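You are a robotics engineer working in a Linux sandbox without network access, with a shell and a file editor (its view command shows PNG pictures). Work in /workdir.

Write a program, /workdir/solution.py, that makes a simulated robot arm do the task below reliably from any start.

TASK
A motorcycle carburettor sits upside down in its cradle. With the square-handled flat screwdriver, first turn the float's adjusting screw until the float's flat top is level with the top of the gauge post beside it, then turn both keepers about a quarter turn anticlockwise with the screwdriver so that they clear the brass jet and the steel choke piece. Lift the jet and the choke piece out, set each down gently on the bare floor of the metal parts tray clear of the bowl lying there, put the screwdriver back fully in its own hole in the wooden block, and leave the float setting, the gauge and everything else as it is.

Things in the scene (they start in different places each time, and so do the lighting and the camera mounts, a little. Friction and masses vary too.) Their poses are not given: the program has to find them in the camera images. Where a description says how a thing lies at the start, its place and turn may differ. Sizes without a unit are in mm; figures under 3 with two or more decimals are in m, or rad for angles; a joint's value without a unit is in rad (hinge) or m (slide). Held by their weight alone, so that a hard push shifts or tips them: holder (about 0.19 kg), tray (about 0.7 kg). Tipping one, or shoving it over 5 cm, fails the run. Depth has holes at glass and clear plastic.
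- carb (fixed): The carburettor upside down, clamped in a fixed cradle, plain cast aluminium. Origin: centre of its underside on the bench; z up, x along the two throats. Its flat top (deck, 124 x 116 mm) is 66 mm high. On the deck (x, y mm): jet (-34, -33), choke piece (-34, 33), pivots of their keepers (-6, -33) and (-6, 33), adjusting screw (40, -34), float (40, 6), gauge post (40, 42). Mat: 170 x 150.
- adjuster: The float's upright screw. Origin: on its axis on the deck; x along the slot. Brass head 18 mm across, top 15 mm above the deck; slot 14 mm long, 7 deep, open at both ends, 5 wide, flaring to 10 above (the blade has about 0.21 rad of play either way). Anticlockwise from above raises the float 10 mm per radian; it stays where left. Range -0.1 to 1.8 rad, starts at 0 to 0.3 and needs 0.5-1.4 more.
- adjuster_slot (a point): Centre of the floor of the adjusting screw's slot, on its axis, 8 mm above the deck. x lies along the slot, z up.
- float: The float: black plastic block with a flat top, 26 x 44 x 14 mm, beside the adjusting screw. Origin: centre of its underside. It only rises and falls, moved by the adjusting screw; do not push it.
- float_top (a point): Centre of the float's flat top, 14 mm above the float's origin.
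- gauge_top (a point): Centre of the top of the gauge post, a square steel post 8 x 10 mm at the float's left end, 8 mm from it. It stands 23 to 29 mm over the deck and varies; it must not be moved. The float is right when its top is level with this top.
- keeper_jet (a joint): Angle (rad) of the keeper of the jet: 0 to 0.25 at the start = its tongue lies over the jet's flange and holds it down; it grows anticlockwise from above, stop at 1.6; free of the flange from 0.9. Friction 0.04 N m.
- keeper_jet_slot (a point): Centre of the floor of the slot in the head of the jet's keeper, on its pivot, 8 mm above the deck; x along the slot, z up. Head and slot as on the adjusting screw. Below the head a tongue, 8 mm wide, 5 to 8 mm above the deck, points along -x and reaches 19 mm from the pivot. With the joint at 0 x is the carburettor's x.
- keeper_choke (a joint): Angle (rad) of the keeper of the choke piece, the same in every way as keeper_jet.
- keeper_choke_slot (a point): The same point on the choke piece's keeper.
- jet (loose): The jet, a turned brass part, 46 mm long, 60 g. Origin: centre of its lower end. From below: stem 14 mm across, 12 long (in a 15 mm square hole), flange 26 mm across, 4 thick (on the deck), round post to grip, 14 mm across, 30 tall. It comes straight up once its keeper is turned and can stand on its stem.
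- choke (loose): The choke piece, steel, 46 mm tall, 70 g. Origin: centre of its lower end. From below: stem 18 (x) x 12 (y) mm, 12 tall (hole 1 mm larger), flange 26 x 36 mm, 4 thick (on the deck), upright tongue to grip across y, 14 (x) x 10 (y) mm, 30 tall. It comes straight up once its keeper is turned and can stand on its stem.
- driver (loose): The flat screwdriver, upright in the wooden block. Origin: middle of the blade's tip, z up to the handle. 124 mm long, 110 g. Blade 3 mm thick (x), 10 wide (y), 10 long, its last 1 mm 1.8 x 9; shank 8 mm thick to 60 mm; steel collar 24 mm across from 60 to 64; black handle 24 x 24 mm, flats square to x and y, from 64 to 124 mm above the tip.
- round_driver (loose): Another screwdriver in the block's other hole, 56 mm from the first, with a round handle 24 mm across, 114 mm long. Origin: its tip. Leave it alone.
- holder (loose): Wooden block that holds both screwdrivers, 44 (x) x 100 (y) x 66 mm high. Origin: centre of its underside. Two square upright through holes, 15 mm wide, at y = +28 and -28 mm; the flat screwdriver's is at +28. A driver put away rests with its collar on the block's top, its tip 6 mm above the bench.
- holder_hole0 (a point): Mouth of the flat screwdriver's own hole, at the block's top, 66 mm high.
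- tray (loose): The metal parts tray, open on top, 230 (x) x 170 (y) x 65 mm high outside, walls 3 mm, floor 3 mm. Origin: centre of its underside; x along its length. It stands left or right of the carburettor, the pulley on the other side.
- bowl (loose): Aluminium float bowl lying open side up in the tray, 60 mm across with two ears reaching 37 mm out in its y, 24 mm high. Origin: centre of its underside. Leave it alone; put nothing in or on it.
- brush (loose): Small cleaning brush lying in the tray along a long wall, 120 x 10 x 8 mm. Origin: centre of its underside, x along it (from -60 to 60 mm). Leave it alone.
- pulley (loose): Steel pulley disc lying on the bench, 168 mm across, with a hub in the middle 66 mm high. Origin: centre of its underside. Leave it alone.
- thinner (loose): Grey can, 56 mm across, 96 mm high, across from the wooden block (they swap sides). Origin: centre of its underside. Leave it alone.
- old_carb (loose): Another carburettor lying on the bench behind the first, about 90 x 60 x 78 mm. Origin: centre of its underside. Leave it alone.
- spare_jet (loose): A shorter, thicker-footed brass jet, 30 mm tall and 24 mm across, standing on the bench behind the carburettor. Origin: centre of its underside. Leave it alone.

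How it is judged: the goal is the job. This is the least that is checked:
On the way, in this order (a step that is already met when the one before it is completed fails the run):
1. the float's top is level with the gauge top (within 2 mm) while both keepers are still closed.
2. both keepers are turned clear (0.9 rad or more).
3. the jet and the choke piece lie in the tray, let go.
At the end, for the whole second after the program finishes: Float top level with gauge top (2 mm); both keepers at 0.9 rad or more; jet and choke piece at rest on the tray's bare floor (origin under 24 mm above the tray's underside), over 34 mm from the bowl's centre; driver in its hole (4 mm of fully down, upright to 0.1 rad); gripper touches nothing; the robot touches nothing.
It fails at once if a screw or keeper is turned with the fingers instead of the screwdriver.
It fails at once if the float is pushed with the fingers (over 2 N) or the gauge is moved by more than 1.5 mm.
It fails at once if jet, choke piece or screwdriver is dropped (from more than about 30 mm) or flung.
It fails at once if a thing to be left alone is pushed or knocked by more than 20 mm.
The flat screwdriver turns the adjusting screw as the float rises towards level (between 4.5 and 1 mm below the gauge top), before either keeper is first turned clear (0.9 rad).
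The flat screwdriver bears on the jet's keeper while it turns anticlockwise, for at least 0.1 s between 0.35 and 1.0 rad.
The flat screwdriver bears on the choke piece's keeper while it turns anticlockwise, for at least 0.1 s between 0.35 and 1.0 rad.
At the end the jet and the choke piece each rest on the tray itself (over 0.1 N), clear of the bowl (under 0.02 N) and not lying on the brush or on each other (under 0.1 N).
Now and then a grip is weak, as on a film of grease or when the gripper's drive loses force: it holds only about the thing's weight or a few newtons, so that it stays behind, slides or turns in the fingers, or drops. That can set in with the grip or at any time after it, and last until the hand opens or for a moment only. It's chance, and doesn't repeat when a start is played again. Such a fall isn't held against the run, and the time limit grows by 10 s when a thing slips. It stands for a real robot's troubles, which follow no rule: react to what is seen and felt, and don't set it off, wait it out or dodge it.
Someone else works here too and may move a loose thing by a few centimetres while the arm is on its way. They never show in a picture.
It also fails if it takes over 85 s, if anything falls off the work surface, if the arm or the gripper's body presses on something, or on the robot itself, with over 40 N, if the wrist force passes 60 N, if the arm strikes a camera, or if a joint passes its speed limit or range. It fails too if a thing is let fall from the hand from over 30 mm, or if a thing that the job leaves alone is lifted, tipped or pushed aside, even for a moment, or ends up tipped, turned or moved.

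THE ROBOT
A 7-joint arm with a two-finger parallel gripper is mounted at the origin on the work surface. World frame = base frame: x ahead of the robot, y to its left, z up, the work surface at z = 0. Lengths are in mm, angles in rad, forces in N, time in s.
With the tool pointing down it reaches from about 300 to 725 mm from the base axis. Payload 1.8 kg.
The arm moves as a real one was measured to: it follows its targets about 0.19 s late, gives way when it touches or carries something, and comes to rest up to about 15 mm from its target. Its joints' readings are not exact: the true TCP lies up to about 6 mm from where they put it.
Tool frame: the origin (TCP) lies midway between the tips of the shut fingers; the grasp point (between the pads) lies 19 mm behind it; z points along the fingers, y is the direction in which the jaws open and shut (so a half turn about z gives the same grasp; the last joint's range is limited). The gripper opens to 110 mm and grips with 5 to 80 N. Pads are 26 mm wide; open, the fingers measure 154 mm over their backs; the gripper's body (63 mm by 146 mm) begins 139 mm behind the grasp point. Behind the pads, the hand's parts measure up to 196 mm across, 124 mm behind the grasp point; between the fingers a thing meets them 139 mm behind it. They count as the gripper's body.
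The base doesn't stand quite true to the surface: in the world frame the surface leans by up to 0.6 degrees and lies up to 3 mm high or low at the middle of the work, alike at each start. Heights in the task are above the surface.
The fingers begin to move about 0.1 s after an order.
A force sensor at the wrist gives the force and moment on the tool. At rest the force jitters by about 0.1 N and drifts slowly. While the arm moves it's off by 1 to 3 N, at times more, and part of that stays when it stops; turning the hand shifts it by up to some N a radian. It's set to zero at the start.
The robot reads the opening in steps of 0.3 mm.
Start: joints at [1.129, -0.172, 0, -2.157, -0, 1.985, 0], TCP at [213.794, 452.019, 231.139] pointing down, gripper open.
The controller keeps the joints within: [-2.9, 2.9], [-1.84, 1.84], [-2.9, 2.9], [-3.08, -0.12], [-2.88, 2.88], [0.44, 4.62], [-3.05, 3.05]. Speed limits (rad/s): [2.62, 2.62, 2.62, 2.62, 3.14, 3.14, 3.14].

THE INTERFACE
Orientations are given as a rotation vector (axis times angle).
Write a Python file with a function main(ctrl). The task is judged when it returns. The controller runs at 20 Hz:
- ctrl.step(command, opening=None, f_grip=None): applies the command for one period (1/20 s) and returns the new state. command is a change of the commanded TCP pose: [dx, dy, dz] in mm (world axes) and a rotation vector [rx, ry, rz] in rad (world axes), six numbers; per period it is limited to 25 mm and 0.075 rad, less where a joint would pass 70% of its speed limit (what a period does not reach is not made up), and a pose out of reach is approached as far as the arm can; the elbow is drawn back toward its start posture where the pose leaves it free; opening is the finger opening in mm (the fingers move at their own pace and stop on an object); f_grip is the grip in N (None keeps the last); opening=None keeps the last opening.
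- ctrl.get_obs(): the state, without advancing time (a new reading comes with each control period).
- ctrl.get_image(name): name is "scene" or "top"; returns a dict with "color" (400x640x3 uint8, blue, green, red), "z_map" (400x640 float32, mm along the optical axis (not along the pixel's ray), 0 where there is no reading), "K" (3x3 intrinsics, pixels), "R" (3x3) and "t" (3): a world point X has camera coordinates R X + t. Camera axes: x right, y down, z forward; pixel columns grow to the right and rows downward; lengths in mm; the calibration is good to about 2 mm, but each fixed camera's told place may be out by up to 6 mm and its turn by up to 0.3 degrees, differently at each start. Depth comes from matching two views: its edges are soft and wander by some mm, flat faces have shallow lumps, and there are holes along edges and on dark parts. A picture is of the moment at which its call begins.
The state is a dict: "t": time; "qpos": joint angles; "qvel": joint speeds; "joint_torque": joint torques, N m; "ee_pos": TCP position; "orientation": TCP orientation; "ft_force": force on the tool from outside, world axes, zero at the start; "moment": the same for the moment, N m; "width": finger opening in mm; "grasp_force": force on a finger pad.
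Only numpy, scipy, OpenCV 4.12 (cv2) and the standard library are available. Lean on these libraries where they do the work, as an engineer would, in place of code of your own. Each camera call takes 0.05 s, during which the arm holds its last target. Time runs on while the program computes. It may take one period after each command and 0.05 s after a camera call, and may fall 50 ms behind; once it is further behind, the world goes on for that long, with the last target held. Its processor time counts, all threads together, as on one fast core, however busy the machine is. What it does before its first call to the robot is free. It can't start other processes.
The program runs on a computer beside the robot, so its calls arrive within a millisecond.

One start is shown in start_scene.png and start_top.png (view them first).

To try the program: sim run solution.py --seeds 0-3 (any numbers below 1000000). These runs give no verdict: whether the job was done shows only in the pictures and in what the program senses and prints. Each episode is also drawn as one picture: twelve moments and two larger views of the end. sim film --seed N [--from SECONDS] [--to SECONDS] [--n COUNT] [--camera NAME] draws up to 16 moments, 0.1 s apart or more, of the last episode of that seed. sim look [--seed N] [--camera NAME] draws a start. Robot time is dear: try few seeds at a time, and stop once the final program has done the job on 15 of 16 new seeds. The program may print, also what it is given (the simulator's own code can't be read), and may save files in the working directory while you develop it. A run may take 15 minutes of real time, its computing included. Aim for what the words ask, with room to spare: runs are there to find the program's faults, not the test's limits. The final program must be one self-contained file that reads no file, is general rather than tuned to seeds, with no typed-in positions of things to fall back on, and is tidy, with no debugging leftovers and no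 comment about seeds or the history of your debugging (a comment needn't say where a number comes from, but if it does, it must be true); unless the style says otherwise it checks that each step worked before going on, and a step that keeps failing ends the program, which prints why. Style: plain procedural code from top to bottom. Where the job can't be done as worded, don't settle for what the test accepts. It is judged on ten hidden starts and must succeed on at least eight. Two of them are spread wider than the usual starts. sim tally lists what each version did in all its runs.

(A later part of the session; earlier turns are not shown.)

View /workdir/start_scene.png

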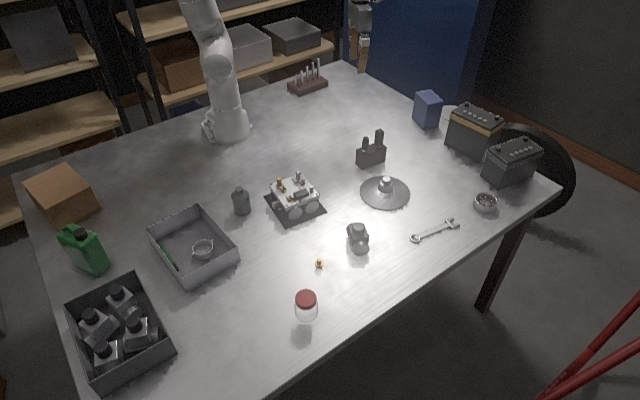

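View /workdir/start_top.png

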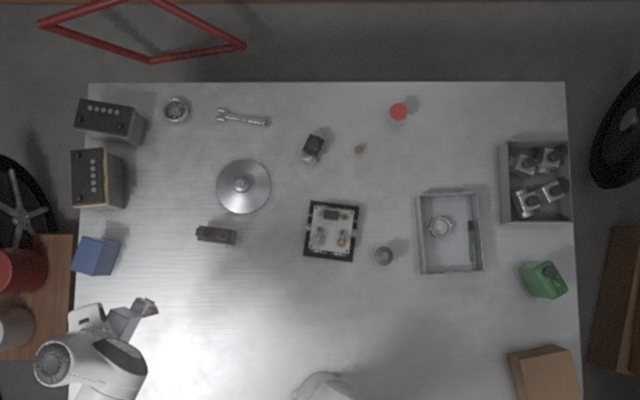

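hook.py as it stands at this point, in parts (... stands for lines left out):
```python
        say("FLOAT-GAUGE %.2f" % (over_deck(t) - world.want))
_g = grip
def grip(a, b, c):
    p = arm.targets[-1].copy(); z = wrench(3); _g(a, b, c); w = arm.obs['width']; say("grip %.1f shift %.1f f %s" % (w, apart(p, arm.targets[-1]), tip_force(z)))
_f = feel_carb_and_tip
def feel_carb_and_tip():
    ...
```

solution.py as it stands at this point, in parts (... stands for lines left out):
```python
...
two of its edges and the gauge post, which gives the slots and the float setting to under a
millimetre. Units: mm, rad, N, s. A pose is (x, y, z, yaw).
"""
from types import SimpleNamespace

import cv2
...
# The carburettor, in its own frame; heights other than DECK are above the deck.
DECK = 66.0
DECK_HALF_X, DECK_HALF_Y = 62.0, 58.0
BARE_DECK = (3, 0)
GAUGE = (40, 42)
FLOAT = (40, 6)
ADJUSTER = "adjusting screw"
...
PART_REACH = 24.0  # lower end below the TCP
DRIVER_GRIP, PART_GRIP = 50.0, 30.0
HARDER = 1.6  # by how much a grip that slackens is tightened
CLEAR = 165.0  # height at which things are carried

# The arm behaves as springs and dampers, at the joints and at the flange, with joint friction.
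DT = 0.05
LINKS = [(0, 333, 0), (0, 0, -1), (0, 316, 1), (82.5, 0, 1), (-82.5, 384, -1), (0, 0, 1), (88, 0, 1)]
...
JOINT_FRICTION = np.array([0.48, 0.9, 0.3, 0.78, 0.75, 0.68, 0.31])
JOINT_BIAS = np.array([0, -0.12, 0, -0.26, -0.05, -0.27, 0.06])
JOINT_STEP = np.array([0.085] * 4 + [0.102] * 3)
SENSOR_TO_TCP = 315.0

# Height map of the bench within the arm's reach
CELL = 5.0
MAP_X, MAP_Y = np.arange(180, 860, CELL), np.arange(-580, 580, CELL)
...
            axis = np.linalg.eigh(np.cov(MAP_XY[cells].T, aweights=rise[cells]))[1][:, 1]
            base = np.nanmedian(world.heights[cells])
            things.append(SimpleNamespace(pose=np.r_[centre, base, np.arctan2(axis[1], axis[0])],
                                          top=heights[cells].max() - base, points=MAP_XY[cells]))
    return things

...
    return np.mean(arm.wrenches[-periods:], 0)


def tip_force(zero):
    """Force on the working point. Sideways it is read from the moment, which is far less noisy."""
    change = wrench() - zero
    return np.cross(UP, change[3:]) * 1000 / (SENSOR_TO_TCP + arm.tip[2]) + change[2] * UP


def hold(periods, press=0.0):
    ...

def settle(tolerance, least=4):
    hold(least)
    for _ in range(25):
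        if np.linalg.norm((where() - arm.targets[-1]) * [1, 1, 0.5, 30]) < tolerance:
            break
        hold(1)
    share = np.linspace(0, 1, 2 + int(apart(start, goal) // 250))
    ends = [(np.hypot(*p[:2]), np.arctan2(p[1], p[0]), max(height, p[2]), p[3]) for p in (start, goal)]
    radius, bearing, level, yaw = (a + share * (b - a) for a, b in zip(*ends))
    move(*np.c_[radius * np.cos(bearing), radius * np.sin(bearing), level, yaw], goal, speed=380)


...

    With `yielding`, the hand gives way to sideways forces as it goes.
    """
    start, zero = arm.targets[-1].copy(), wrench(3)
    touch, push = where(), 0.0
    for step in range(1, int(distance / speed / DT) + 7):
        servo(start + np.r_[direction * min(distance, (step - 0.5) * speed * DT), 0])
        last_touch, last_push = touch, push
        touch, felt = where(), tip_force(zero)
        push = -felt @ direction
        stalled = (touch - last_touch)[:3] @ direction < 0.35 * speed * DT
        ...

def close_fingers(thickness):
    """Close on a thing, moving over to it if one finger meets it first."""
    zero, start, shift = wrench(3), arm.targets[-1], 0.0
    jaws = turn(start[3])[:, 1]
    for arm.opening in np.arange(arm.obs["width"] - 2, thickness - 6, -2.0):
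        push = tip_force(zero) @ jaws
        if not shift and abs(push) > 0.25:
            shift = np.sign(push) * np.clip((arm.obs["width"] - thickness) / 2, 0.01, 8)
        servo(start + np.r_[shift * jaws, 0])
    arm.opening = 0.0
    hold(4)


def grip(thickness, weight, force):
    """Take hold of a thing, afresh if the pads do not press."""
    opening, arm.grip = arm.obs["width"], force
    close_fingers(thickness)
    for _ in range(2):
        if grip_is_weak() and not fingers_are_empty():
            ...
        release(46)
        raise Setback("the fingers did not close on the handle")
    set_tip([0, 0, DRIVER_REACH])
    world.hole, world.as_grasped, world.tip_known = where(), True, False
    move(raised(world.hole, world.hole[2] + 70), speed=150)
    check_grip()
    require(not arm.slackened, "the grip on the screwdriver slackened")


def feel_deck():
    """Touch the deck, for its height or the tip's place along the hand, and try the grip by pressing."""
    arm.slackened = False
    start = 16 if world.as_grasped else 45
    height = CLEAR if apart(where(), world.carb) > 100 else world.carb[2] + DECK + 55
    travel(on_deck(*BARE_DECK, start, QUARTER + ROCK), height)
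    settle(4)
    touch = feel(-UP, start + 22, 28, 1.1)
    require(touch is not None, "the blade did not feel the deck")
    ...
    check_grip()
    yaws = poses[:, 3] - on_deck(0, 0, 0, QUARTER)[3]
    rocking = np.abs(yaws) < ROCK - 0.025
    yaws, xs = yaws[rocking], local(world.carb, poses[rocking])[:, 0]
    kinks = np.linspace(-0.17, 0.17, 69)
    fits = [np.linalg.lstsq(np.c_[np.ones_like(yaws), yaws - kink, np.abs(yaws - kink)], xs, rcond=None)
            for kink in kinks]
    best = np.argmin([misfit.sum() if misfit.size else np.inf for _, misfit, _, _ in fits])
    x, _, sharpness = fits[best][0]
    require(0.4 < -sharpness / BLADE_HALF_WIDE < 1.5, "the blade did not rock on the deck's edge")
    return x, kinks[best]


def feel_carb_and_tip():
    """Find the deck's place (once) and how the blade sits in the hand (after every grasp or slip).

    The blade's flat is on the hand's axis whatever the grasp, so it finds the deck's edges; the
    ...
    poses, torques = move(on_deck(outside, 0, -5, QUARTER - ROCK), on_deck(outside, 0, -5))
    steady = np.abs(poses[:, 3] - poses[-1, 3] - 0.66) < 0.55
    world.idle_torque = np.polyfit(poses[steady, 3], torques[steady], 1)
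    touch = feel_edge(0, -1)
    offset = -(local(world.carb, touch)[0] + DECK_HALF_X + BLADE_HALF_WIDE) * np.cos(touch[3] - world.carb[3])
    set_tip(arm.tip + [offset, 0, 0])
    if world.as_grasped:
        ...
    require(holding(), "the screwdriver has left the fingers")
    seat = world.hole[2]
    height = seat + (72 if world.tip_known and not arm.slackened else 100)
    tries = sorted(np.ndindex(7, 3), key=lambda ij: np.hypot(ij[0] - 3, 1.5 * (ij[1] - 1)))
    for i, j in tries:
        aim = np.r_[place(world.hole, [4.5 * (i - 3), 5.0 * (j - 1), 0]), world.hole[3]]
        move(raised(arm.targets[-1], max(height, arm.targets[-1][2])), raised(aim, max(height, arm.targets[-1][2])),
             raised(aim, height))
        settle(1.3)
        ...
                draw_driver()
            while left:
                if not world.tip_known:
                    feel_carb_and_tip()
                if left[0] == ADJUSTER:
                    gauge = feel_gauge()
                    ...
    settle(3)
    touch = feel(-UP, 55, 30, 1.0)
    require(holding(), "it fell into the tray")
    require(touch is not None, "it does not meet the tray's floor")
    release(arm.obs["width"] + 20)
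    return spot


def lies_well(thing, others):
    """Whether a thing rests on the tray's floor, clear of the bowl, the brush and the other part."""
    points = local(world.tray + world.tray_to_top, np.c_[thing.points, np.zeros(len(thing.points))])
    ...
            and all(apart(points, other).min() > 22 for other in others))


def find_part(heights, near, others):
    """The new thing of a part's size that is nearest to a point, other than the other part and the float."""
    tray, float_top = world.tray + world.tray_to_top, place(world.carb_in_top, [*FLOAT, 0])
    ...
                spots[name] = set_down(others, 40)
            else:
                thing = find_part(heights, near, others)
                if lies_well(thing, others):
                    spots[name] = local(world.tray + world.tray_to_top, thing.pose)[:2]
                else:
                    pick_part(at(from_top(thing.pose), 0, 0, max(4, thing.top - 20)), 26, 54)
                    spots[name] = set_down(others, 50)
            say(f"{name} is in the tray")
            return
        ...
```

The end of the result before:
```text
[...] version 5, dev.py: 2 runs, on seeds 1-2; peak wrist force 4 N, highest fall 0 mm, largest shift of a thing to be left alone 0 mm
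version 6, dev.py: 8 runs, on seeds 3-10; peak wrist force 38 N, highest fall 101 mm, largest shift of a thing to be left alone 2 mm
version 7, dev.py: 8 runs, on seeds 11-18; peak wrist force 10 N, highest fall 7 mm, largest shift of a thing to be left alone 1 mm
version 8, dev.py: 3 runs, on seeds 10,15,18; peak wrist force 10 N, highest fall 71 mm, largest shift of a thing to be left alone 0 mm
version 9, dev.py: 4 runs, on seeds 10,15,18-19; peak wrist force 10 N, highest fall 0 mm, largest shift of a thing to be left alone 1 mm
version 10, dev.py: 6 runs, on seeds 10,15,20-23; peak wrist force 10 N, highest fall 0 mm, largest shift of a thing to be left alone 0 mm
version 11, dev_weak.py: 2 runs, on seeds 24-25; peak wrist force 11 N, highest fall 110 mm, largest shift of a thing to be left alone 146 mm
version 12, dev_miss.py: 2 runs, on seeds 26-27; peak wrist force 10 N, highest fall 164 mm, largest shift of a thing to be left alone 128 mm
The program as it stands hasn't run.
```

```bash
cd /workdir && cat -n solution.py | sed -n 995,1100p; cat lq.py off2.py; ls -t d | head -30
```

```text
   995	            say(f"{name} is in the tray")
   996	            return
   997	        except Setback as setback:
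   998	            say(f"setback with the {name}: {setback}")
   999	            near, in_seat = arm.targets[-1], False
  1000	            if holding():
  1001	                feel(-UP, 150, 40, 1.0)
  1002	            release(arm.obs["width"] + 20)
  1003	    raise Setback(f"moving the {name} keeps failing")
  1004	
  1005	
  1006	def do_parts():
  1007	    spots = {}
  1008	    for name in PARTS:
  1009	        move_part(name, spots, True)
  1010	    heights = step_aside(world.free_side)
  1011	    look_at_tray()
  1012	    for name in PARTS:
  1013	        spot = place(world.tray + world.tray_to_top, [*spots[name], 0])
  1014	        standing = np.nanmax(heights[apart(MAP_XY, spot) < 12]) > 30
  1015	        if not standing or apart(spots[name], world.bowl) < 52:
  1016	            say(f"the {name} is not standing clear where it was left")
  1017	            move_part(name, spots, False)
  1018	    if arm.targets[-1][2] < CLEAR:
  1019	        move(raised(arm.targets[-1], CLEAR))
  1020	        hold(4)
  1021	
  1022	
  1023	def main(ctrl):
  1024	    start_arm(ctrl)
  1025	    try:
  1026	        survey()
  1027	        do_screws()
  1028	        do_parts()
  1029	        say("done")
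  1030	    except Setback as setback:
  1031	        say(f"stopped: {setback}")
import sys,pickle,numpy as np;from scipy.spatial.transform import Rotation as Ro
np.set_printoptions(precision=2,suppress=True,linewidth=170)
L,I=pickle.load(open('d/log_%s.pkl'%sys.argv[1],'rb'))
for w in sys.argv[2:]:
  a,b=map(float,w.split(':'));print()
  for o,c,tip,k in L:
    if a<=o['t']<=b:
        R=Ro.from_rotvec(o['orientation']);X=R.apply([1,0,0]);print('%.2f'%o['t'],o['ee_pos']+R.apply(tip),'%.3f'%np.arctan2(X[1],X[0]),o['ft_force'],o['moment'][:2],'%.3f'%(-R.inv().apply(o['moment'])[2]),'%.1f %.1f'%(o['width'],o['grasp_force']))
exec(open('off.py').read().split('for f in')[0])
S.say=lambda t:None
rng=np.random.default_rng(0)
for f in sorted(glob.glob('d/log_*.pkl')):
    try: L,I=pickle.load(open(f,'rb'))
    except Exception: continue
    S.start_arm(Play(I));S.survey();w=S.world;r=[]
    for k,sh,p in ((5,S.BLOCK_SHAPE+S.HANDLE_SHAPE,w.holder),(7,S.BLOCK_SHAPE,w.holder),(5,S.TRAY_SHAPE,w.tray)):
        if len(I)<k+2: continue
        S.arm.ctrl=Play(I[k:]);v=S.look('scene');e=[]
        for j in range(5):
            a=rng.uniform(0,6.3);d=rng.uniform(15,60);q=S.follow(v,'x',sh,p+[d*np.cos(a),d*np.sin(a),0,rng.uniform(-.3,.3)*(j%2)])
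            e.append([np.linalg.norm(S.place(q,[0,28,66])[:2]-S.place(p,[0,28,66])[:2]),abs(q[2]-p[2]),abs(q[3]-p[3])])
        r.append(np.max(e,0))
    print(f[6:10],'brush',w.brush[0,1],*r)
log_6046.pkl
log_5255.pkl
log_3574.pkl
log_5580.pkl
log_1545.pkl
log_6217.pkl
log_4888.pkl
log_6447.pkl
log_2781.pkl
log_5592.pkl
log_3969.pkl
log_5283.pkl
log_4122.pkl
log_3809.pkl
log_5257.pkl
log_5072.pkl
log_3416.pkl
log_4969.pkl
log_4024.pkl
log_4037.pkl
log_1982.pkl
log_3959.pkl
log_3701.pkl
log_3311.pkl
log_5576.pkl
log_3737.pkl
log_4269.pkl
log_1798.pkl
e2f.pkl
par.npy
```

```bash
cd /workdir && cp solution.py v15.py && cat > ed.py <<'EOF'
s=open('solution.py').read()
def rep(a,b):
    global s
    assert s.count(a)==1,(s.count(a),a)
    s=s.replace(a,b)
rep('''SENSOR_TO_TCP = 315.0
''','''SENSOR_TO_TCP = 315.0
TIP_GIVE = 0.1  # mm per N by which the blade yields sideways unseen by the joints
''')
rep('''def tip_force(zero):
    """Force on the working point. Sideways it is read from the moment, which is far less noisy."""
    change = wrench() - zero
    return np.cross(UP, change[3:]) * 1000 / (SENSOR_TO_TCP + arm.tip[2]) + change[2] * UP
''','''def tip_force(reading):
    """Force on the working point since arm.zero. Sideways it is read from the far less noisy moment."""
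    change = reading - arm.zero
    return np.cross(UP, change[..., 3:]) * 1000 / (SENSOR_TO_TCP + arm.tip[2]) + change[..., 2:3] * UP
''')
rep("start, zero = arm.targets[-1].copy(), wrench(3)","start, arm.zero = arm.targets[-1].copy(), wrench(3)")
rep("touch, felt = where(), tip_force(zero)","touch, felt = where(), tip_force(wrench())")
rep("zero, start, shift = wrench(3)","arm.zero, start, shift = wrench(3)")
rep("push = tip_force(zero) @ jaws","push = tip_force(wrench()) @ jaws")
rep('''    arm.opening = 0.0
    hold(4)
''','''    arm.opening = 0.0
    hold(3)
    for _ in range(12):
        width = arm.obs["width"]
        hold(1)
        if arm.obs["width"] > width - 0.5:
            break
''')
rep("for _ in range(25):\n        if np.linalg.norm((where()","for _ in range(14):\n        if np.linalg.norm((where()")
rep("goal, speed=380)","goal, speed=440)")
rep('''    yaws, xs = yaws[rocking], local(world.carb, poses[rocking])[:, 0]
''','''    tips = poses[:, :3] + TIP_GIVE * tip_force(np.array(arm.wrenches[-len(poses):]))
    yaws, xs = yaws[rocking], local(world.carb, tips[rocking])[:, 0]
''')
rep("0.4 < -sharpness","0.25 < -sharpness")
rep('''def feel_deck():
    """Touch the deck, for its height or the tip's place along the hand, and try the grip by pressing."""
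    arm.slackened = False
    start = 16 if world.as_grasped else 45
    height = CLEAR if apart(where(), world.carb) > 100 else world.carb[2] + DECK + 55
    travel(on_deck(*BARE_DECK, start, QUARTER + ROCK), height)
''','''def feel_deck(x, yaw):
    """Touch the deck, for its height or the tip's place along the hand, and try the grip by pressing."""
    arm.slackened = False
    start = 16 if world.as_grasped else 30
    height = CLEAR if apart(where(), world.carb) > 100 else world.carb[2] + DECK + 55
    travel(on_deck(x, 0, start, yaw), height)
''')
a=s.index("def feel_carb_and_tip");b=s.index("    touch = feel_edge(0, -1)\n    offset")
s=s[:a]+'''def feel_carb_and_tip(for_float):
    """Find the deck's place (once) and how the blade sits in the hand (after every grasp or slip).

    The blade's flat is on the hand's axis whatever the grasp, so it finds the deck's edges; the
    narrow side then tells how far the tip is off that axis along the pads. Only the float needs
    the blade's twist in the hand.
    """
    x, yaw = (3, QUARTER + ROCK) if for_float else (-25, 0)
    outside = -DECK_HALF_X - 17
    feel_deck(x, yaw)
    move(on_deck(x, 0, 14, yaw), on_deck(outside - 2, 0, 14, yaw), on_deck(outside, 0, -5, yaw))
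    if for_float:
        x, world.twist = rock_on_edge()
        if not world.carb_felt:
            world.carb[:3] = place(world.carb, [x + DECK_HALF_X + BLADE_HALF_THICK, 0, 0])
        poses, torques = move(on_deck(outside, 0, -5, QUARTER - ROCK), on_deck(outside, 0, -5))
        steady = np.abs(poses[:, 3] - poses[-1, 3] - 0.66) < 0.55
        world.idle_torque = np.polyfit(poses[steady, 3], torques[steady], 1)
'''+s[b:]
rep("BARE_DECK = (3, 0)\n","")
rep("feel_carb_and_tip()\n                if left","feel_carb_and_tip(ADJUSTER in left)\n                if left")
rep("world.hole, world.as_grasped, world.tip_known = where(), True, False","world.hole, world.twist, world.as_grasped, world.tip_known = where(), 0.0, True, False")
rep('''    tries = sorted(np.ndindex(7, 3), key=lambda ij: np.hypot(ij[0] - 3, 1.5 * (ij[1] - 1)))
    for i, j in tries:
        aim = np.r_[place(world.hole, [4.5 * (i - 3), 5.0 * (j - 1), 0]), world.hole[3]]
''','''    # A slip shifts the tip along the pads, so that direction is searched first.
    for across, along in itertools.product((0, 5, -5), (0, 5, -5, 10, -10, 15, -15)):
        aim = np.r_[place(world.hole, [along, across, 0]), world.hole[3]]
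''')
rep("from types import SimpleNamespace","import itertools\nfrom types import SimpleNamespace")
rep("top=heights[cells].max() - base, points=MAP_XY[cells]))","top=heights[cells].max() - base, cells=cells))")
a=s.index("def lies_well");b=s.index("def find_part")
s=s[:a]+'''def lies_well(spot, others):
    """Whether a part at a spot in the tray's frame is on the floor, clear of the bowl, brush and other part."""
    return (inside(*spot, 216, 156) and apart(spot, world.bowl) > 54 and apart(spot, world.brush).min() > 20
            and all(apart(spot, other) > 35 for other in others))


def pick_stray(heights, thing):
    """Pick up a fallen part, with the hand turned so that the fingers have room."""
    around = np.where(np.isnan(heights), world.heights, heights) - thing.pose[2]
    around[np.isnan(around) | (ndimage.binary_dilation(thing.cells) & (around < thing.top + 3))] = 0
    for yaw in (0, 0.4, -0.4, QUARTER, 0.8, -0.8, 1.2, -1.2):
        pose, thickness = thing.pose + [0, 0, 0, yaw], 30 + 16 * abs(np.sin(yaw))
        x, y, _ = np.moveaxis(local(pose, np.dstack([MAP_XY, around])), -1, 0)
        if around[inside(x, y, 36, thickness + 72)].max() < 9:
            pick_part(at(from_top(pose), 0, 0, max(5, thing.top - 20)), thickness - 4, thickness + 22)
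            return
    raise Setback("the fingers have no room round it")


'''+s[b:]
rep('''                if lies_well(thing, others):
                    spots[name] = local(world.tray + world.tray_to_top, thing.pose)[:2]
                else:
                    pick_part(at(from_top(thing.pose), 0, 0, max(4, thing.top - 20)), 26, 54)
''','''                spots[name] = local(world.tray + world.tray_to_top, thing.pose)[:2]
                if not lies_well(spots[name], others):
                    pick_stray(heights, thing)
''')
rep('''    require(touch is not None, "it does not meet the tray's floor")
    release(arm.obs["width"] + 20)''','''    require(touch is not None, "it does not meet the tray's floor")
    release(max(arm.obs["width"] + 10, 32))''')
rep('''    heights = step_aside(world.free_side)
    look_at_tray()
    for name in PARTS:
        spot = place(world.tray + world.tray_to_top, [*spots[name], 0])
        standing = np.nanmax(heights[apart(MAP_XY, spot) < 12]) > 30
        if not standing or apart(spots[name], world.bowl) < 52:
            say(f"the {name} is not standing clear where it was left")
            move_part(name, spots, False)
''','''    if arm.obs["t"] < LAST_LOOK:
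        heights = step_aside(world.free_side)
        look_at_tray()
        for name in PARTS:
            spot = place(world.tray + world.tray_to_top, [*spots[name], 0])
            standing = np.nanmax(heights[apart(MAP_XY, spot) < 12]) > 30
            if not standing or apart(spots[name], world.bowl) < 52:
                say(f"the {name} is not standing clear where it was left")
                move_part(name, spots, False)
    else:
        say("no time is left for a last look at the tray")
''')
rep("CLEAR = 165.0  # height at which things are carried\n","CLEAR = 165.0  # height at which things are carried\nLAST_LOOK = 80.0  # latest time to start the closing look at the tray\n")
open('solution.py','w').write(s)
h=open('hook.py').read()
h=h.replace("z = wrench(3); _g","_g").replace("tip_force(z)","tip_force(wrench())").replace("def feel_carb_and_tip():","def feel_carb_and_tip(a):").replace("_f();","_f(a);")
open('hook.py','w').write(h)
EOF
python3 ed.py && cat solution.py hook.py wrap.py > dev.py && sim run dev.py --seeds 28-31
```

```text
seed 28: ran (68.1 s, 0.85 s of it while the program computed)
  peaks (forces smoothed over 0.04 s; joint_speed as a share of its limit): {'wrist_N': 8.74, 'joint_speed': 0.53}
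  printed:
      4.8 s  grip 21.9 shift 3.6 f [ 0.31 -0.3   0.53]
     18.2 s  carb corr [  2.3  -10.16  -2.33   0.  ] tip [-2.78  0.   76.  ] twist 0.000
     20.6 s  gauge top is 28.9 mm over the deck
     22.6 s    seat [-0.18 -0.28]
     24.8 s  adjusting screw turned to 1.38 rad against 0.065 N m
     27.7 s    seat [ 0.47 -1.1 ]
     30.1 s  jet's keeper turned to 1.47 rad against 0.059 N m
     32.9 s    seat [ 0.63 -0.8 ]
     35.3 s  choke piece's keeper turned to 1.46 rad against 0.059 N m
     37.0 s  FLOAT-GAUGE 0.29
     42.7 s  screwdriver put back, -0.3 mm from the height it was taken at
     48.3 s  grip 10.8 shift 0.0 f [-0.24  0.31  0.77]
     54.2 s  jet is in the tray
     58.1 s  grip 7.9 shift 1.6 f [ 0.16 -0.   -0.59]
     63.4 s  choke piece is in the tray
     66.6 s  done
    log 4842
seed 29: ran (71.66 s, 0.71 s of it while the program computed)
  peaks (forces smoothed over 0.04 s; joint_speed as a share of its limit): {'wrist_N': 10.36, 'joint_speed': 0.47}
  printed:
      6.4 s  grip 22.5 shift 3.6 f [ 0.08 -0.13 -0.19]
     21.3 s  carb corr [ 1.59 -2.59 -5.76  0.  ] tip [ 2.14  0.   76.  ] twist -0.050
     24.1 s  gauge top is 23.5 mm over the deck
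     26.1 s    seat [ 0.46 -0.47]
     28.0 s  adjusting screw turned to 0.84 rad against 0.053 N m
     30.3 s    seat [ 0.5  -0.38]
     32.7 s  jet's keeper turned to 1.46 rad against 0.061 N m
     35.5 s    seat [ 0.4  -0.19]
     37.8 s  choke piece's keeper turned to 1.47 rad against 0.063 N m
     40.2 s  FLOAT-GAUGE 0.28
     46.6 s  screwdriver put back, -0.2 mm from the height it was taken at
     51.8 s  grip 10.8 shift 0.0 f [-0.24  0.46 -0.55]
     57.6 s  jet is in the tray
     61.8 s  grip 7.9 shift 0.5 f [-0.48  0.96  0.74]
     67.2 s  choke piece is in the tray
     70.3 s  done
    log 2572
seed 30: ran (79.73 s, 0.73 s of it while the program computed)
  peaks (forces smoothed over 0.04 s; joint_speed as a share of its limit): {'wrist_N': 8.03, 'joint_speed': 0.44}
  printed:
      4.9 s  grip 22.8 shift 0.0 f [-0.04 -0.09 -0.89]
     15.8 s  setback: the grip on the screwdriver slackened
     29.0 s  carb corr [ 0.35 -2.7   0.    0.  ] tip [-6.14  0.   77.03] twist 0.010
     31.3 s  gauge top is 28.5 mm over the deck
     33.3 s    seat [ 1.03 -0.47]
     35.6 s  adjusting screw turned to 1.35 rad against 0.064 N m
     38.4 s    seat [ 1.05 -0.48]
     40.7 s  jet's keeper turned to 1.47 rad against 0.062 N m
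     43.8 s    seat [ 0.83 -0.28]
     46.1 s  choke piece's keeper turned to 1.47 rad against 0.063 N m
     47.9 s  FLOAT-GAUGE 0.24
     52.9 s  screwdriver put back, 0.7 mm from the height it was taken at
     58.5 s  grip 8.8 shift 0.6 f [-0.14  0.02 -0.75]
     64.6 s  jet is in the tray
     69.0 s  grip 6.7 shift 0.5 f [-0.39  2.83  1.67]
     74.9 s  choke piece is in the tray
     78.3 s  done
    log 1648
seed 31: ran (72.29 s, 0.89 s of it while the program computed)
  peaks (forces smoothed over 0.04 s; joint_speed as a share of its limit): {'wrist_N': 10.14, 'joint_speed': 0.63}
  printed:
      6.4 s  grip 22.5 shift 0.0 f [-0.09 -0.04 -0.94]
     20.4 s  carb corr [ 2.22  1.22 -6.    0.  ] tip [-3.34  0.   75.07] twist -0.055
     23.4 s  gauge top is 24.4 mm over the deck
     25.4 s    seat [ 0.5  -0.72]
     27.3 s  adjusting screw turned to 0.93 rad against 0.051 N m
     29.8 s    seat [ 0.68 -1.13]
     32.1 s  jet's keeper turned to 1.47 rad against 0.049 N m
     35.2 s    seat [ 0.9  -0.75]
     37.5 s  choke piece's keeper turned to 1.47 rad against 0.057 N m
     39.8 s  FLOAT-GAUGE -0.02
     45.5 s  screwdriver put back, 0.7 mm from the height it was taken at
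     51.0 s  grip 10.8 shift 0.0 f [-0.12 -0.1   0.61]
     56.9 s  jet is in the tray
     61.3 s  grip 7.9 shift 0.5 f [-0.24  0.35  1.38]
     67.4 s  choke piece is in the tray
     70.9 s  done
    log 3716
seed 28 drawn, picture: /workdir/pics/film_48_28.png
seed 29 drawn, picture: /workdir/pics/film_48_29.png
seed 30 drawn, picture: /workdir/pics/film_48_30.png
seed 31 drawn, picture: /workdir/pics/film_48_31.png
4 run
```

View /workdir/pics/film_48_30.png

```bash
cd /workdir && cat lp.py; python3 lp.py 1648 0 79 a.png; python3 lq.py 1648 57.3:59.6 68:69.6
```

View /workdir/a.png

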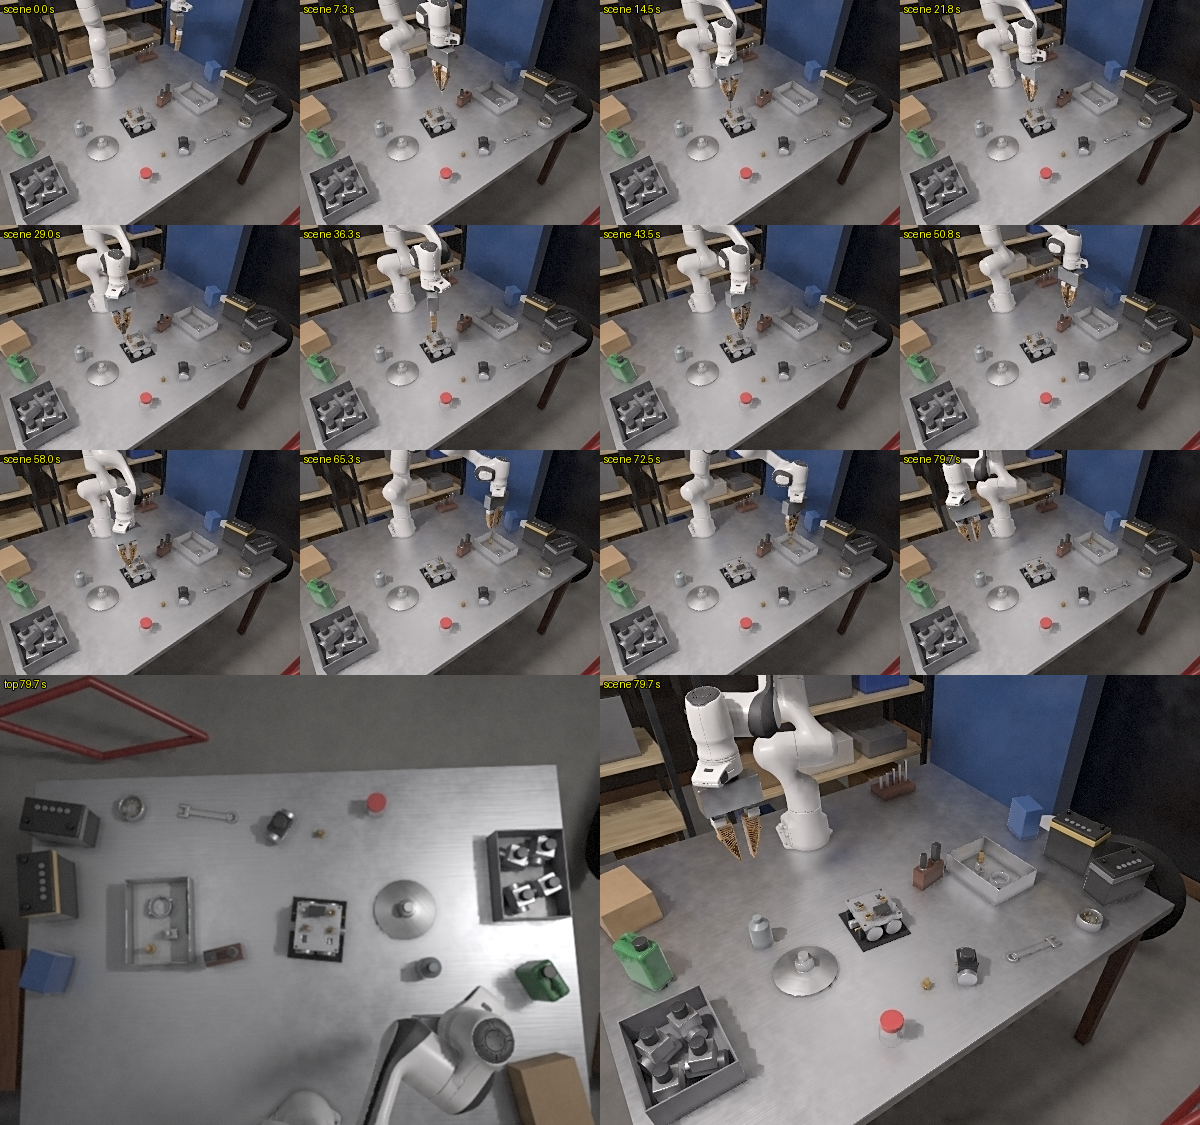

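```text
import sys,pickle;from plot import *;from scipy.spatial.transform import Rotation as Ro
L,I=pickle.load(open('d/log_%s.pkl'%sys.argv[1],'rb'))
a,b=map(float,sys.argv[2:4]) if len(sys.argv)>2 else (0,999)
L=[l for l in L if a<=l[0]['t']<=b];g=lambda k:np.array([l[0][k] for l in L]);t=g('t')
R=Ro.from_rotvec(g('orientation'));P=g('ee_pos')+R.apply(np.array([l[2] for l in L]));C=np.array([l[1] for l in L]);X=R.apply([1,0,0])
plot(t,[('err',np.clip(P-C[:,:3],-5,5)),('z',np.c_[P[:,2],C[:,2]]),('yaw',np.c_[np.arctan2(X[:,1],X[:,0]),C[:,3]]),('F',g('ft_force')),('Mxy',g('moment')[:,:2]),('Mz',g('moment')[:,2]),('w',np.clip(g('width'),0,26)),('gf',g('grasp_force'))],H=180,fn=sys.argv[4] if len(sys.argv)>4 else 'a.png')

57.33 [463.05 -81.84  89.41] -0.121 [ 1.73  0.46 -1.02] [ 0.03 -0.02] -0.058 32.1 0.0
57.38 [462.93 -81.87  85.29] -0.121 [ 1.95  0.5  -1.87] [ 0.03 -0.01] -0.067 32.1 0.0
57.43 [462.84 -81.94  82.22] -0.121 [ 1.47  0.67 -1.6 ] [ 0.02 -0.  ] -0.076 32.1 0.0
57.48 [462.84 -81.99  80.27] -0.121 [ 1.46  0.47 -0.87] [0.04 0.01] -0.057 32.1 0.0
57.53 [462.81 -82.08  79.42] -0.121 [ 2.68  0.2  -0.76] [ 0.01 -0.14] -0.066 32.1 0.0
57.58 [462.79 -82.11  79.4 ] -0.121 [ 2.12  0.09 -0.16] [ 0.01 -0.1 ] -0.067 32.1 0.0
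57.63 [462.86 -82.17  79.53] -0.121 [1.87 0.25 0.21] [ 0.02 -0.08] -0.070 32.1 0.0
57.68 [463.1  -82.18  79.6 ] -0.121 [ 1.85  0.29 -0.49] [ 0.03 -0.  ] -0.069 32.1 0.0
57.73 [463.3  -82.12  79.65] -0.121 [ 2.03  0.41 -0.13] [ 0.02 -0.05] -0.061 32.1 0.0
57.78 [463.3  -82.08  79.65] -0.121 [ 1.8   0.18 -0.12] [ 0.01 -0.04] -0.065 32.1 0.0
57.83 [463.31 -82.08  79.65] -0.121 [ 1.55  0.37 -0.21] [0.03 0.01] -0.061 30.7 0.0
57.88 [463.32 -82.1   79.66] -0.121 [ 1.7   0.49 -0.2 ] [0.03 0.  ] -0.062 28.9 0.0
57.93 [463.3  -82.12  79.66] -0.121 [ 1.83  0.45 -0.12] [ 0.02 -0.02] -0.063 27.2 0.0
57.98 [463.3  -82.15  79.67] -0.121 [ 1.62  0.34 -0.26] [ 0.03 -0.01] -0.062 25.1 0.0
58.03 [463.31 -82.15  79.68] -0.121 [ 1.59  0.27 -0.29] [0.04 0.  ] -0.060 23.1 0.0
58.08 [463.32 -82.14  79.68] -0.121 [ 1.65  0.26 -0.12] [ 0.02 -0.01] -0.065 21.3 0.0
58.13 [463.32 -82.14  79.68] -0.121 [ 1.76  0.18 -0.31] [ 0.02 -0.01] -0.062 19.3 0.0
58.18 [463.33 -82.14  79.69] -0.121 [ 1.74  0.12 -0.26] [ 0.02 -0.01] -0.060 17.2 0.0
58.23 [463.32 -82.11  79.68] -0.121 [ 1.71  0.48 -0.02] [ 0.15 -0.01] -0.070 15.2 0.2
58.28 [463.38 -81.76  79.69] -0.121 [1.79 1.11 0.7 ] [ 0.31 -0.06] -0.067 13.1 1.2
58.33 [463.48 -81.24  79.69] -0.120 [ 1.57  0.42 -0.58] [-0.02  0.01] -0.057 11.4 8.5
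58.38 [463.53 -80.94  79.69] -0.120 [ 1.72  0.48 -1.04] [0.01 0.  ] -0.068 9.6 22.7
58.43 [463.54 -80.91  79.7 ] -0.120 [ 1.77  0.67 -0.82] [ 0.05 -0.01] -0.067 8.8 30.0
58.48 [463.49 -81.15  79.7 ] -0.120 [ 1.63  0.36 -0.9 ] [ 0.03 -0.02] -0.065 8.8 30.0
58.53 [463.46 -81.38  79.71] -0.121 [ 1.75  1.   -0.71] [ 0.31 -0.04] -0.073 8.8 30.0
58.58 [463.46 -81.37  79.71] -0.121 [ 1.83  0.45 -0.63] [ 0.09 -0.01] -0.067 8.8 30.0
58.63 [463.49 -81.29  79.72] -0.120 [ 1.86  0.29 -0.68] [ 0.02 -0.01] -0.062 8.8 30.0
58.68 [463.51 -81.31  79.78] -0.120 [ 1.81  0.21 -1.19] [0.03 0.02] -0.066 8.8 30.0
58.73 [463.72 -81.41  80.19] -0.120 [ 1.59  0.79 -1.72] [0.21 0.01] -0.072 8.8 30.0
58.78 [464.17 -81.45  81.17] -0.120 [ 1.8   0.55 -0.93] [0.14 0.11] -0.071 8.8 30.0
58.83 [464.2  -81.42  82.73] -0.120 [ 1.43  0.33 -1.77] [0.05 0.12] -0.064 8.8 30.0
58.88 [464.1  -81.45  84.92] -0.121 [ 1.38  0.55 -1.5 ] [0.05 0.06] -0.063 8.8 30.0
58.93 [464.11 -81.52  87.64] -0.121 [ 1.64  0.59 -1.52] [0.13 0.07] -0.058 8.8 30.0
58.98 [464.2  -81.56  90.68] -0.121 [ 1.45  0.57 -1.3 ] [0.08 0.09] -0.060 8.8 30.0
59.03 [464.46 -81.62  93.93] -0.121 [ 1.71  0.27 -0.94] [0.03 0.01] -0.063 8.8 30.0
59.08 [464.84 -81.73  97.26] -0.121 [ 1.72  0.37 -0.55] [ 0.01 -0.01] -0.068 8.8 30.0
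59.13 [465.07 -81.82 100.47] -0.121 [ 1.86  0.16 -0.39] [ 0.01 -0.02] -0.062 8.8 30.0
59.18 [465.06 -81.87 103.37] -0.122 [1.53 0.19 0.57] [ 0.02 -0.02] -0.046 8.8 30.0
59.23 [464.86 -81.88 105.68] -0.122 [ 1.4   0.06 -0.27] [ 0.02 -0.  ] -0.059 8.8 30.0
59.28 [464.62 -81.86 107.27] -0.122 [ 1.34  0.4  -0.4 ] [0.02 0.  ] -0.059 8.8 30.0
59.33 [464.45 -81.84 108.21] -0.122 [ 1.82 -0.05 -0.74] [ 0.01 -0.  ] -0.061 8.8 30.0
59.38 [464.37 -81.83 108.47] -0.122 [ 1.35  0.22 -0.39] [0.02 0.01] -0.063 8.8 30.0
59.43 [464.37 -81.84 108.47] -0.122 [ 1.56  0.17 -1.38] [0.02 0.02] -0.061 8.8 30.0

68.03 [470.7  -16.69  79.31] -0.120 [1.83 0.56 0.01] [ 0.02 -0.06] -0.055 32.1 0.0
68.08 [470.76 -16.72  79.44] -0.120 [1.91 0.3  0.11] [ 0.02 -0.06] -0.062 32.1 0.0
68.13 [470.95 -16.67  79.5 ] -0.120 [ 1.73  0.51 -0.43] [ 0.03 -0.03] -0.063 32.1 0.0
68.18 [470.98 -16.65  79.5 ] -0.121 [ 1.81  0.57 -0.37] [0.03 0.02] -0.065 32.1 0.0
68.23 [470.98 -16.65  79.52] -0.121 [2.09 0.55 0.14] [ 0.01 -0.05] -0.066 32.1 0.0
68.28 [470.99 -16.65  79.54] -0.121 [ 1.81  0.57 -0.22] [ 0.02 -0.01] -0.070 30.7 0.0
68.33 [471.   -16.69  79.55] -0.120 [ 1.85  0.57 -0.36] [0.02 0.  ] -0.065 28.9 0.0
68.38 [471.02 -16.65  79.57] -0.120 [1.9  0.62 0.1 ] [ 0.03 -0.03] -0.069 27.2 0.0
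68.43 [471.02 -16.56  79.58] -0.121 [ 1.73  0.55 -0.36] [ 0.03 -0.01] -0.064 25.1 0.0
68.48 [471.03 -16.53  79.6 ] -0.121 [ 1.7   0.49 -0.21] [ 0.   -0.01] -0.060 23.1 0.0
68.53 [471.03 -16.55  79.61] -0.121 [1.66 0.45 0.21] [ 0.03 -0.03] -0.069 21.3 0.0
68.58 [471.05 -16.6   79.62] -0.121 [ 1.78  0.54 -0.12] [ 0.04 -0.01] -0.059 19.3 0.0
68.63 [471.04 -16.58  79.62] -0.120 [1.74 0.5  0.01] [ 0.02 -0.01] -0.063 17.2 0.0
68.68 [471.04 -16.51  79.63] -0.120 [1.66 0.42 0.08] [ 0.04 -0.03] -0.057 15.2 0.0
68.73 [471.06 -16.49  79.65] -0.120 [1.56 0.4  0.04] [-0.01 -0.02] -0.058 13.1 0.0
68.78 [471.15 -16.26  79.69] -0.120 [1.57 2.63 2.21] [0.85 0.06] -0.068 11.1 1.2
68.83 [471.34 -15.27  79.74] -0.118 [ 2.24  1.5  -0.13] [ 0.22 -0.09] -0.052 9.3 4.9
68.88 [471.35 -14.64  79.69] -0.117 [ 2.2   0.59 -0.11] [ 0.07 -0.07] -0.055 7.3 20.4
68.93 [471.36 -14.46  79.7 ] -0.117 [ 1.73  0.69 -0.21] [ 0.08 -0.05] -0.056 6.7 30.0
68.98 [471.35 -14.87  79.71] -0.118 [ 1.45  0.78 -0.14] [ 0.09 -0.01] -0.052 6.7 30.0
69.03 [471.33 -15.4   79.7 ] -0.120 [1.38 2.38 1.56] [0.91 0.08] -0.066 6.7 30.0
69.08 [471.35 -15.25  79.72] -0.119 [1.74 0.96 0.85] [ 0.16 -0.01] -0.053 6.7 30.0
69.13 [471.35 -15.14  79.73] -0.119 [ 1.74  0.54 -0.23] [ 0.04 -0.01] -0.058 6.7 30.0
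69.18 [471.35 -15.24  79.73] -0.119 [ 1.97  1.66 -0.35] [ 0.43 -0.04] -0.062 6.7 30.0
69.23 [471.39 -15.26  79.81] -0.120 [ 1.79  1.37 -1.23] [ 0.38 -0.04] -0.056 6.7 30.0
69.28 [471.64 -15.31  80.2 ] -0.120 [ 1.85  1.54 -1.41] [0.35 0.01] -0.054 6.7 30.0
69.33 [472.11 -15.36  81.19] -0.120 [ 1.58  1.31 -1.91] [0.26 0.18] -0.048 6.7 30.0
69.38 [472.03 -15.38  82.68] -0.120 [ 1.47  1.36 -1.9 ] [0.34 0.11] -0.053 6.7 30.0
69.43 [471.94 -15.39  84.82] -0.120 [ 1.08  1.25 -1.15] [0.22 0.07] -0.052 6.7 30.0
69.48 [472.02 -15.45  87.51] -0.120 [ 1.64  0.78 -1.08] [0.26 0.09] -0.060 6.7 30.0
69.53 [472.11 -15.51  90.53] -0.121 [ 1.15  1.93 -1.1 ] [0.22 0.13] -0.046 6.7 30.0
69.58 [472.27 -15.61  93.73] -0.121 [ 1.17  1.1  -1.47] [0.05 0.02] -0.058 6.7 30.0
```

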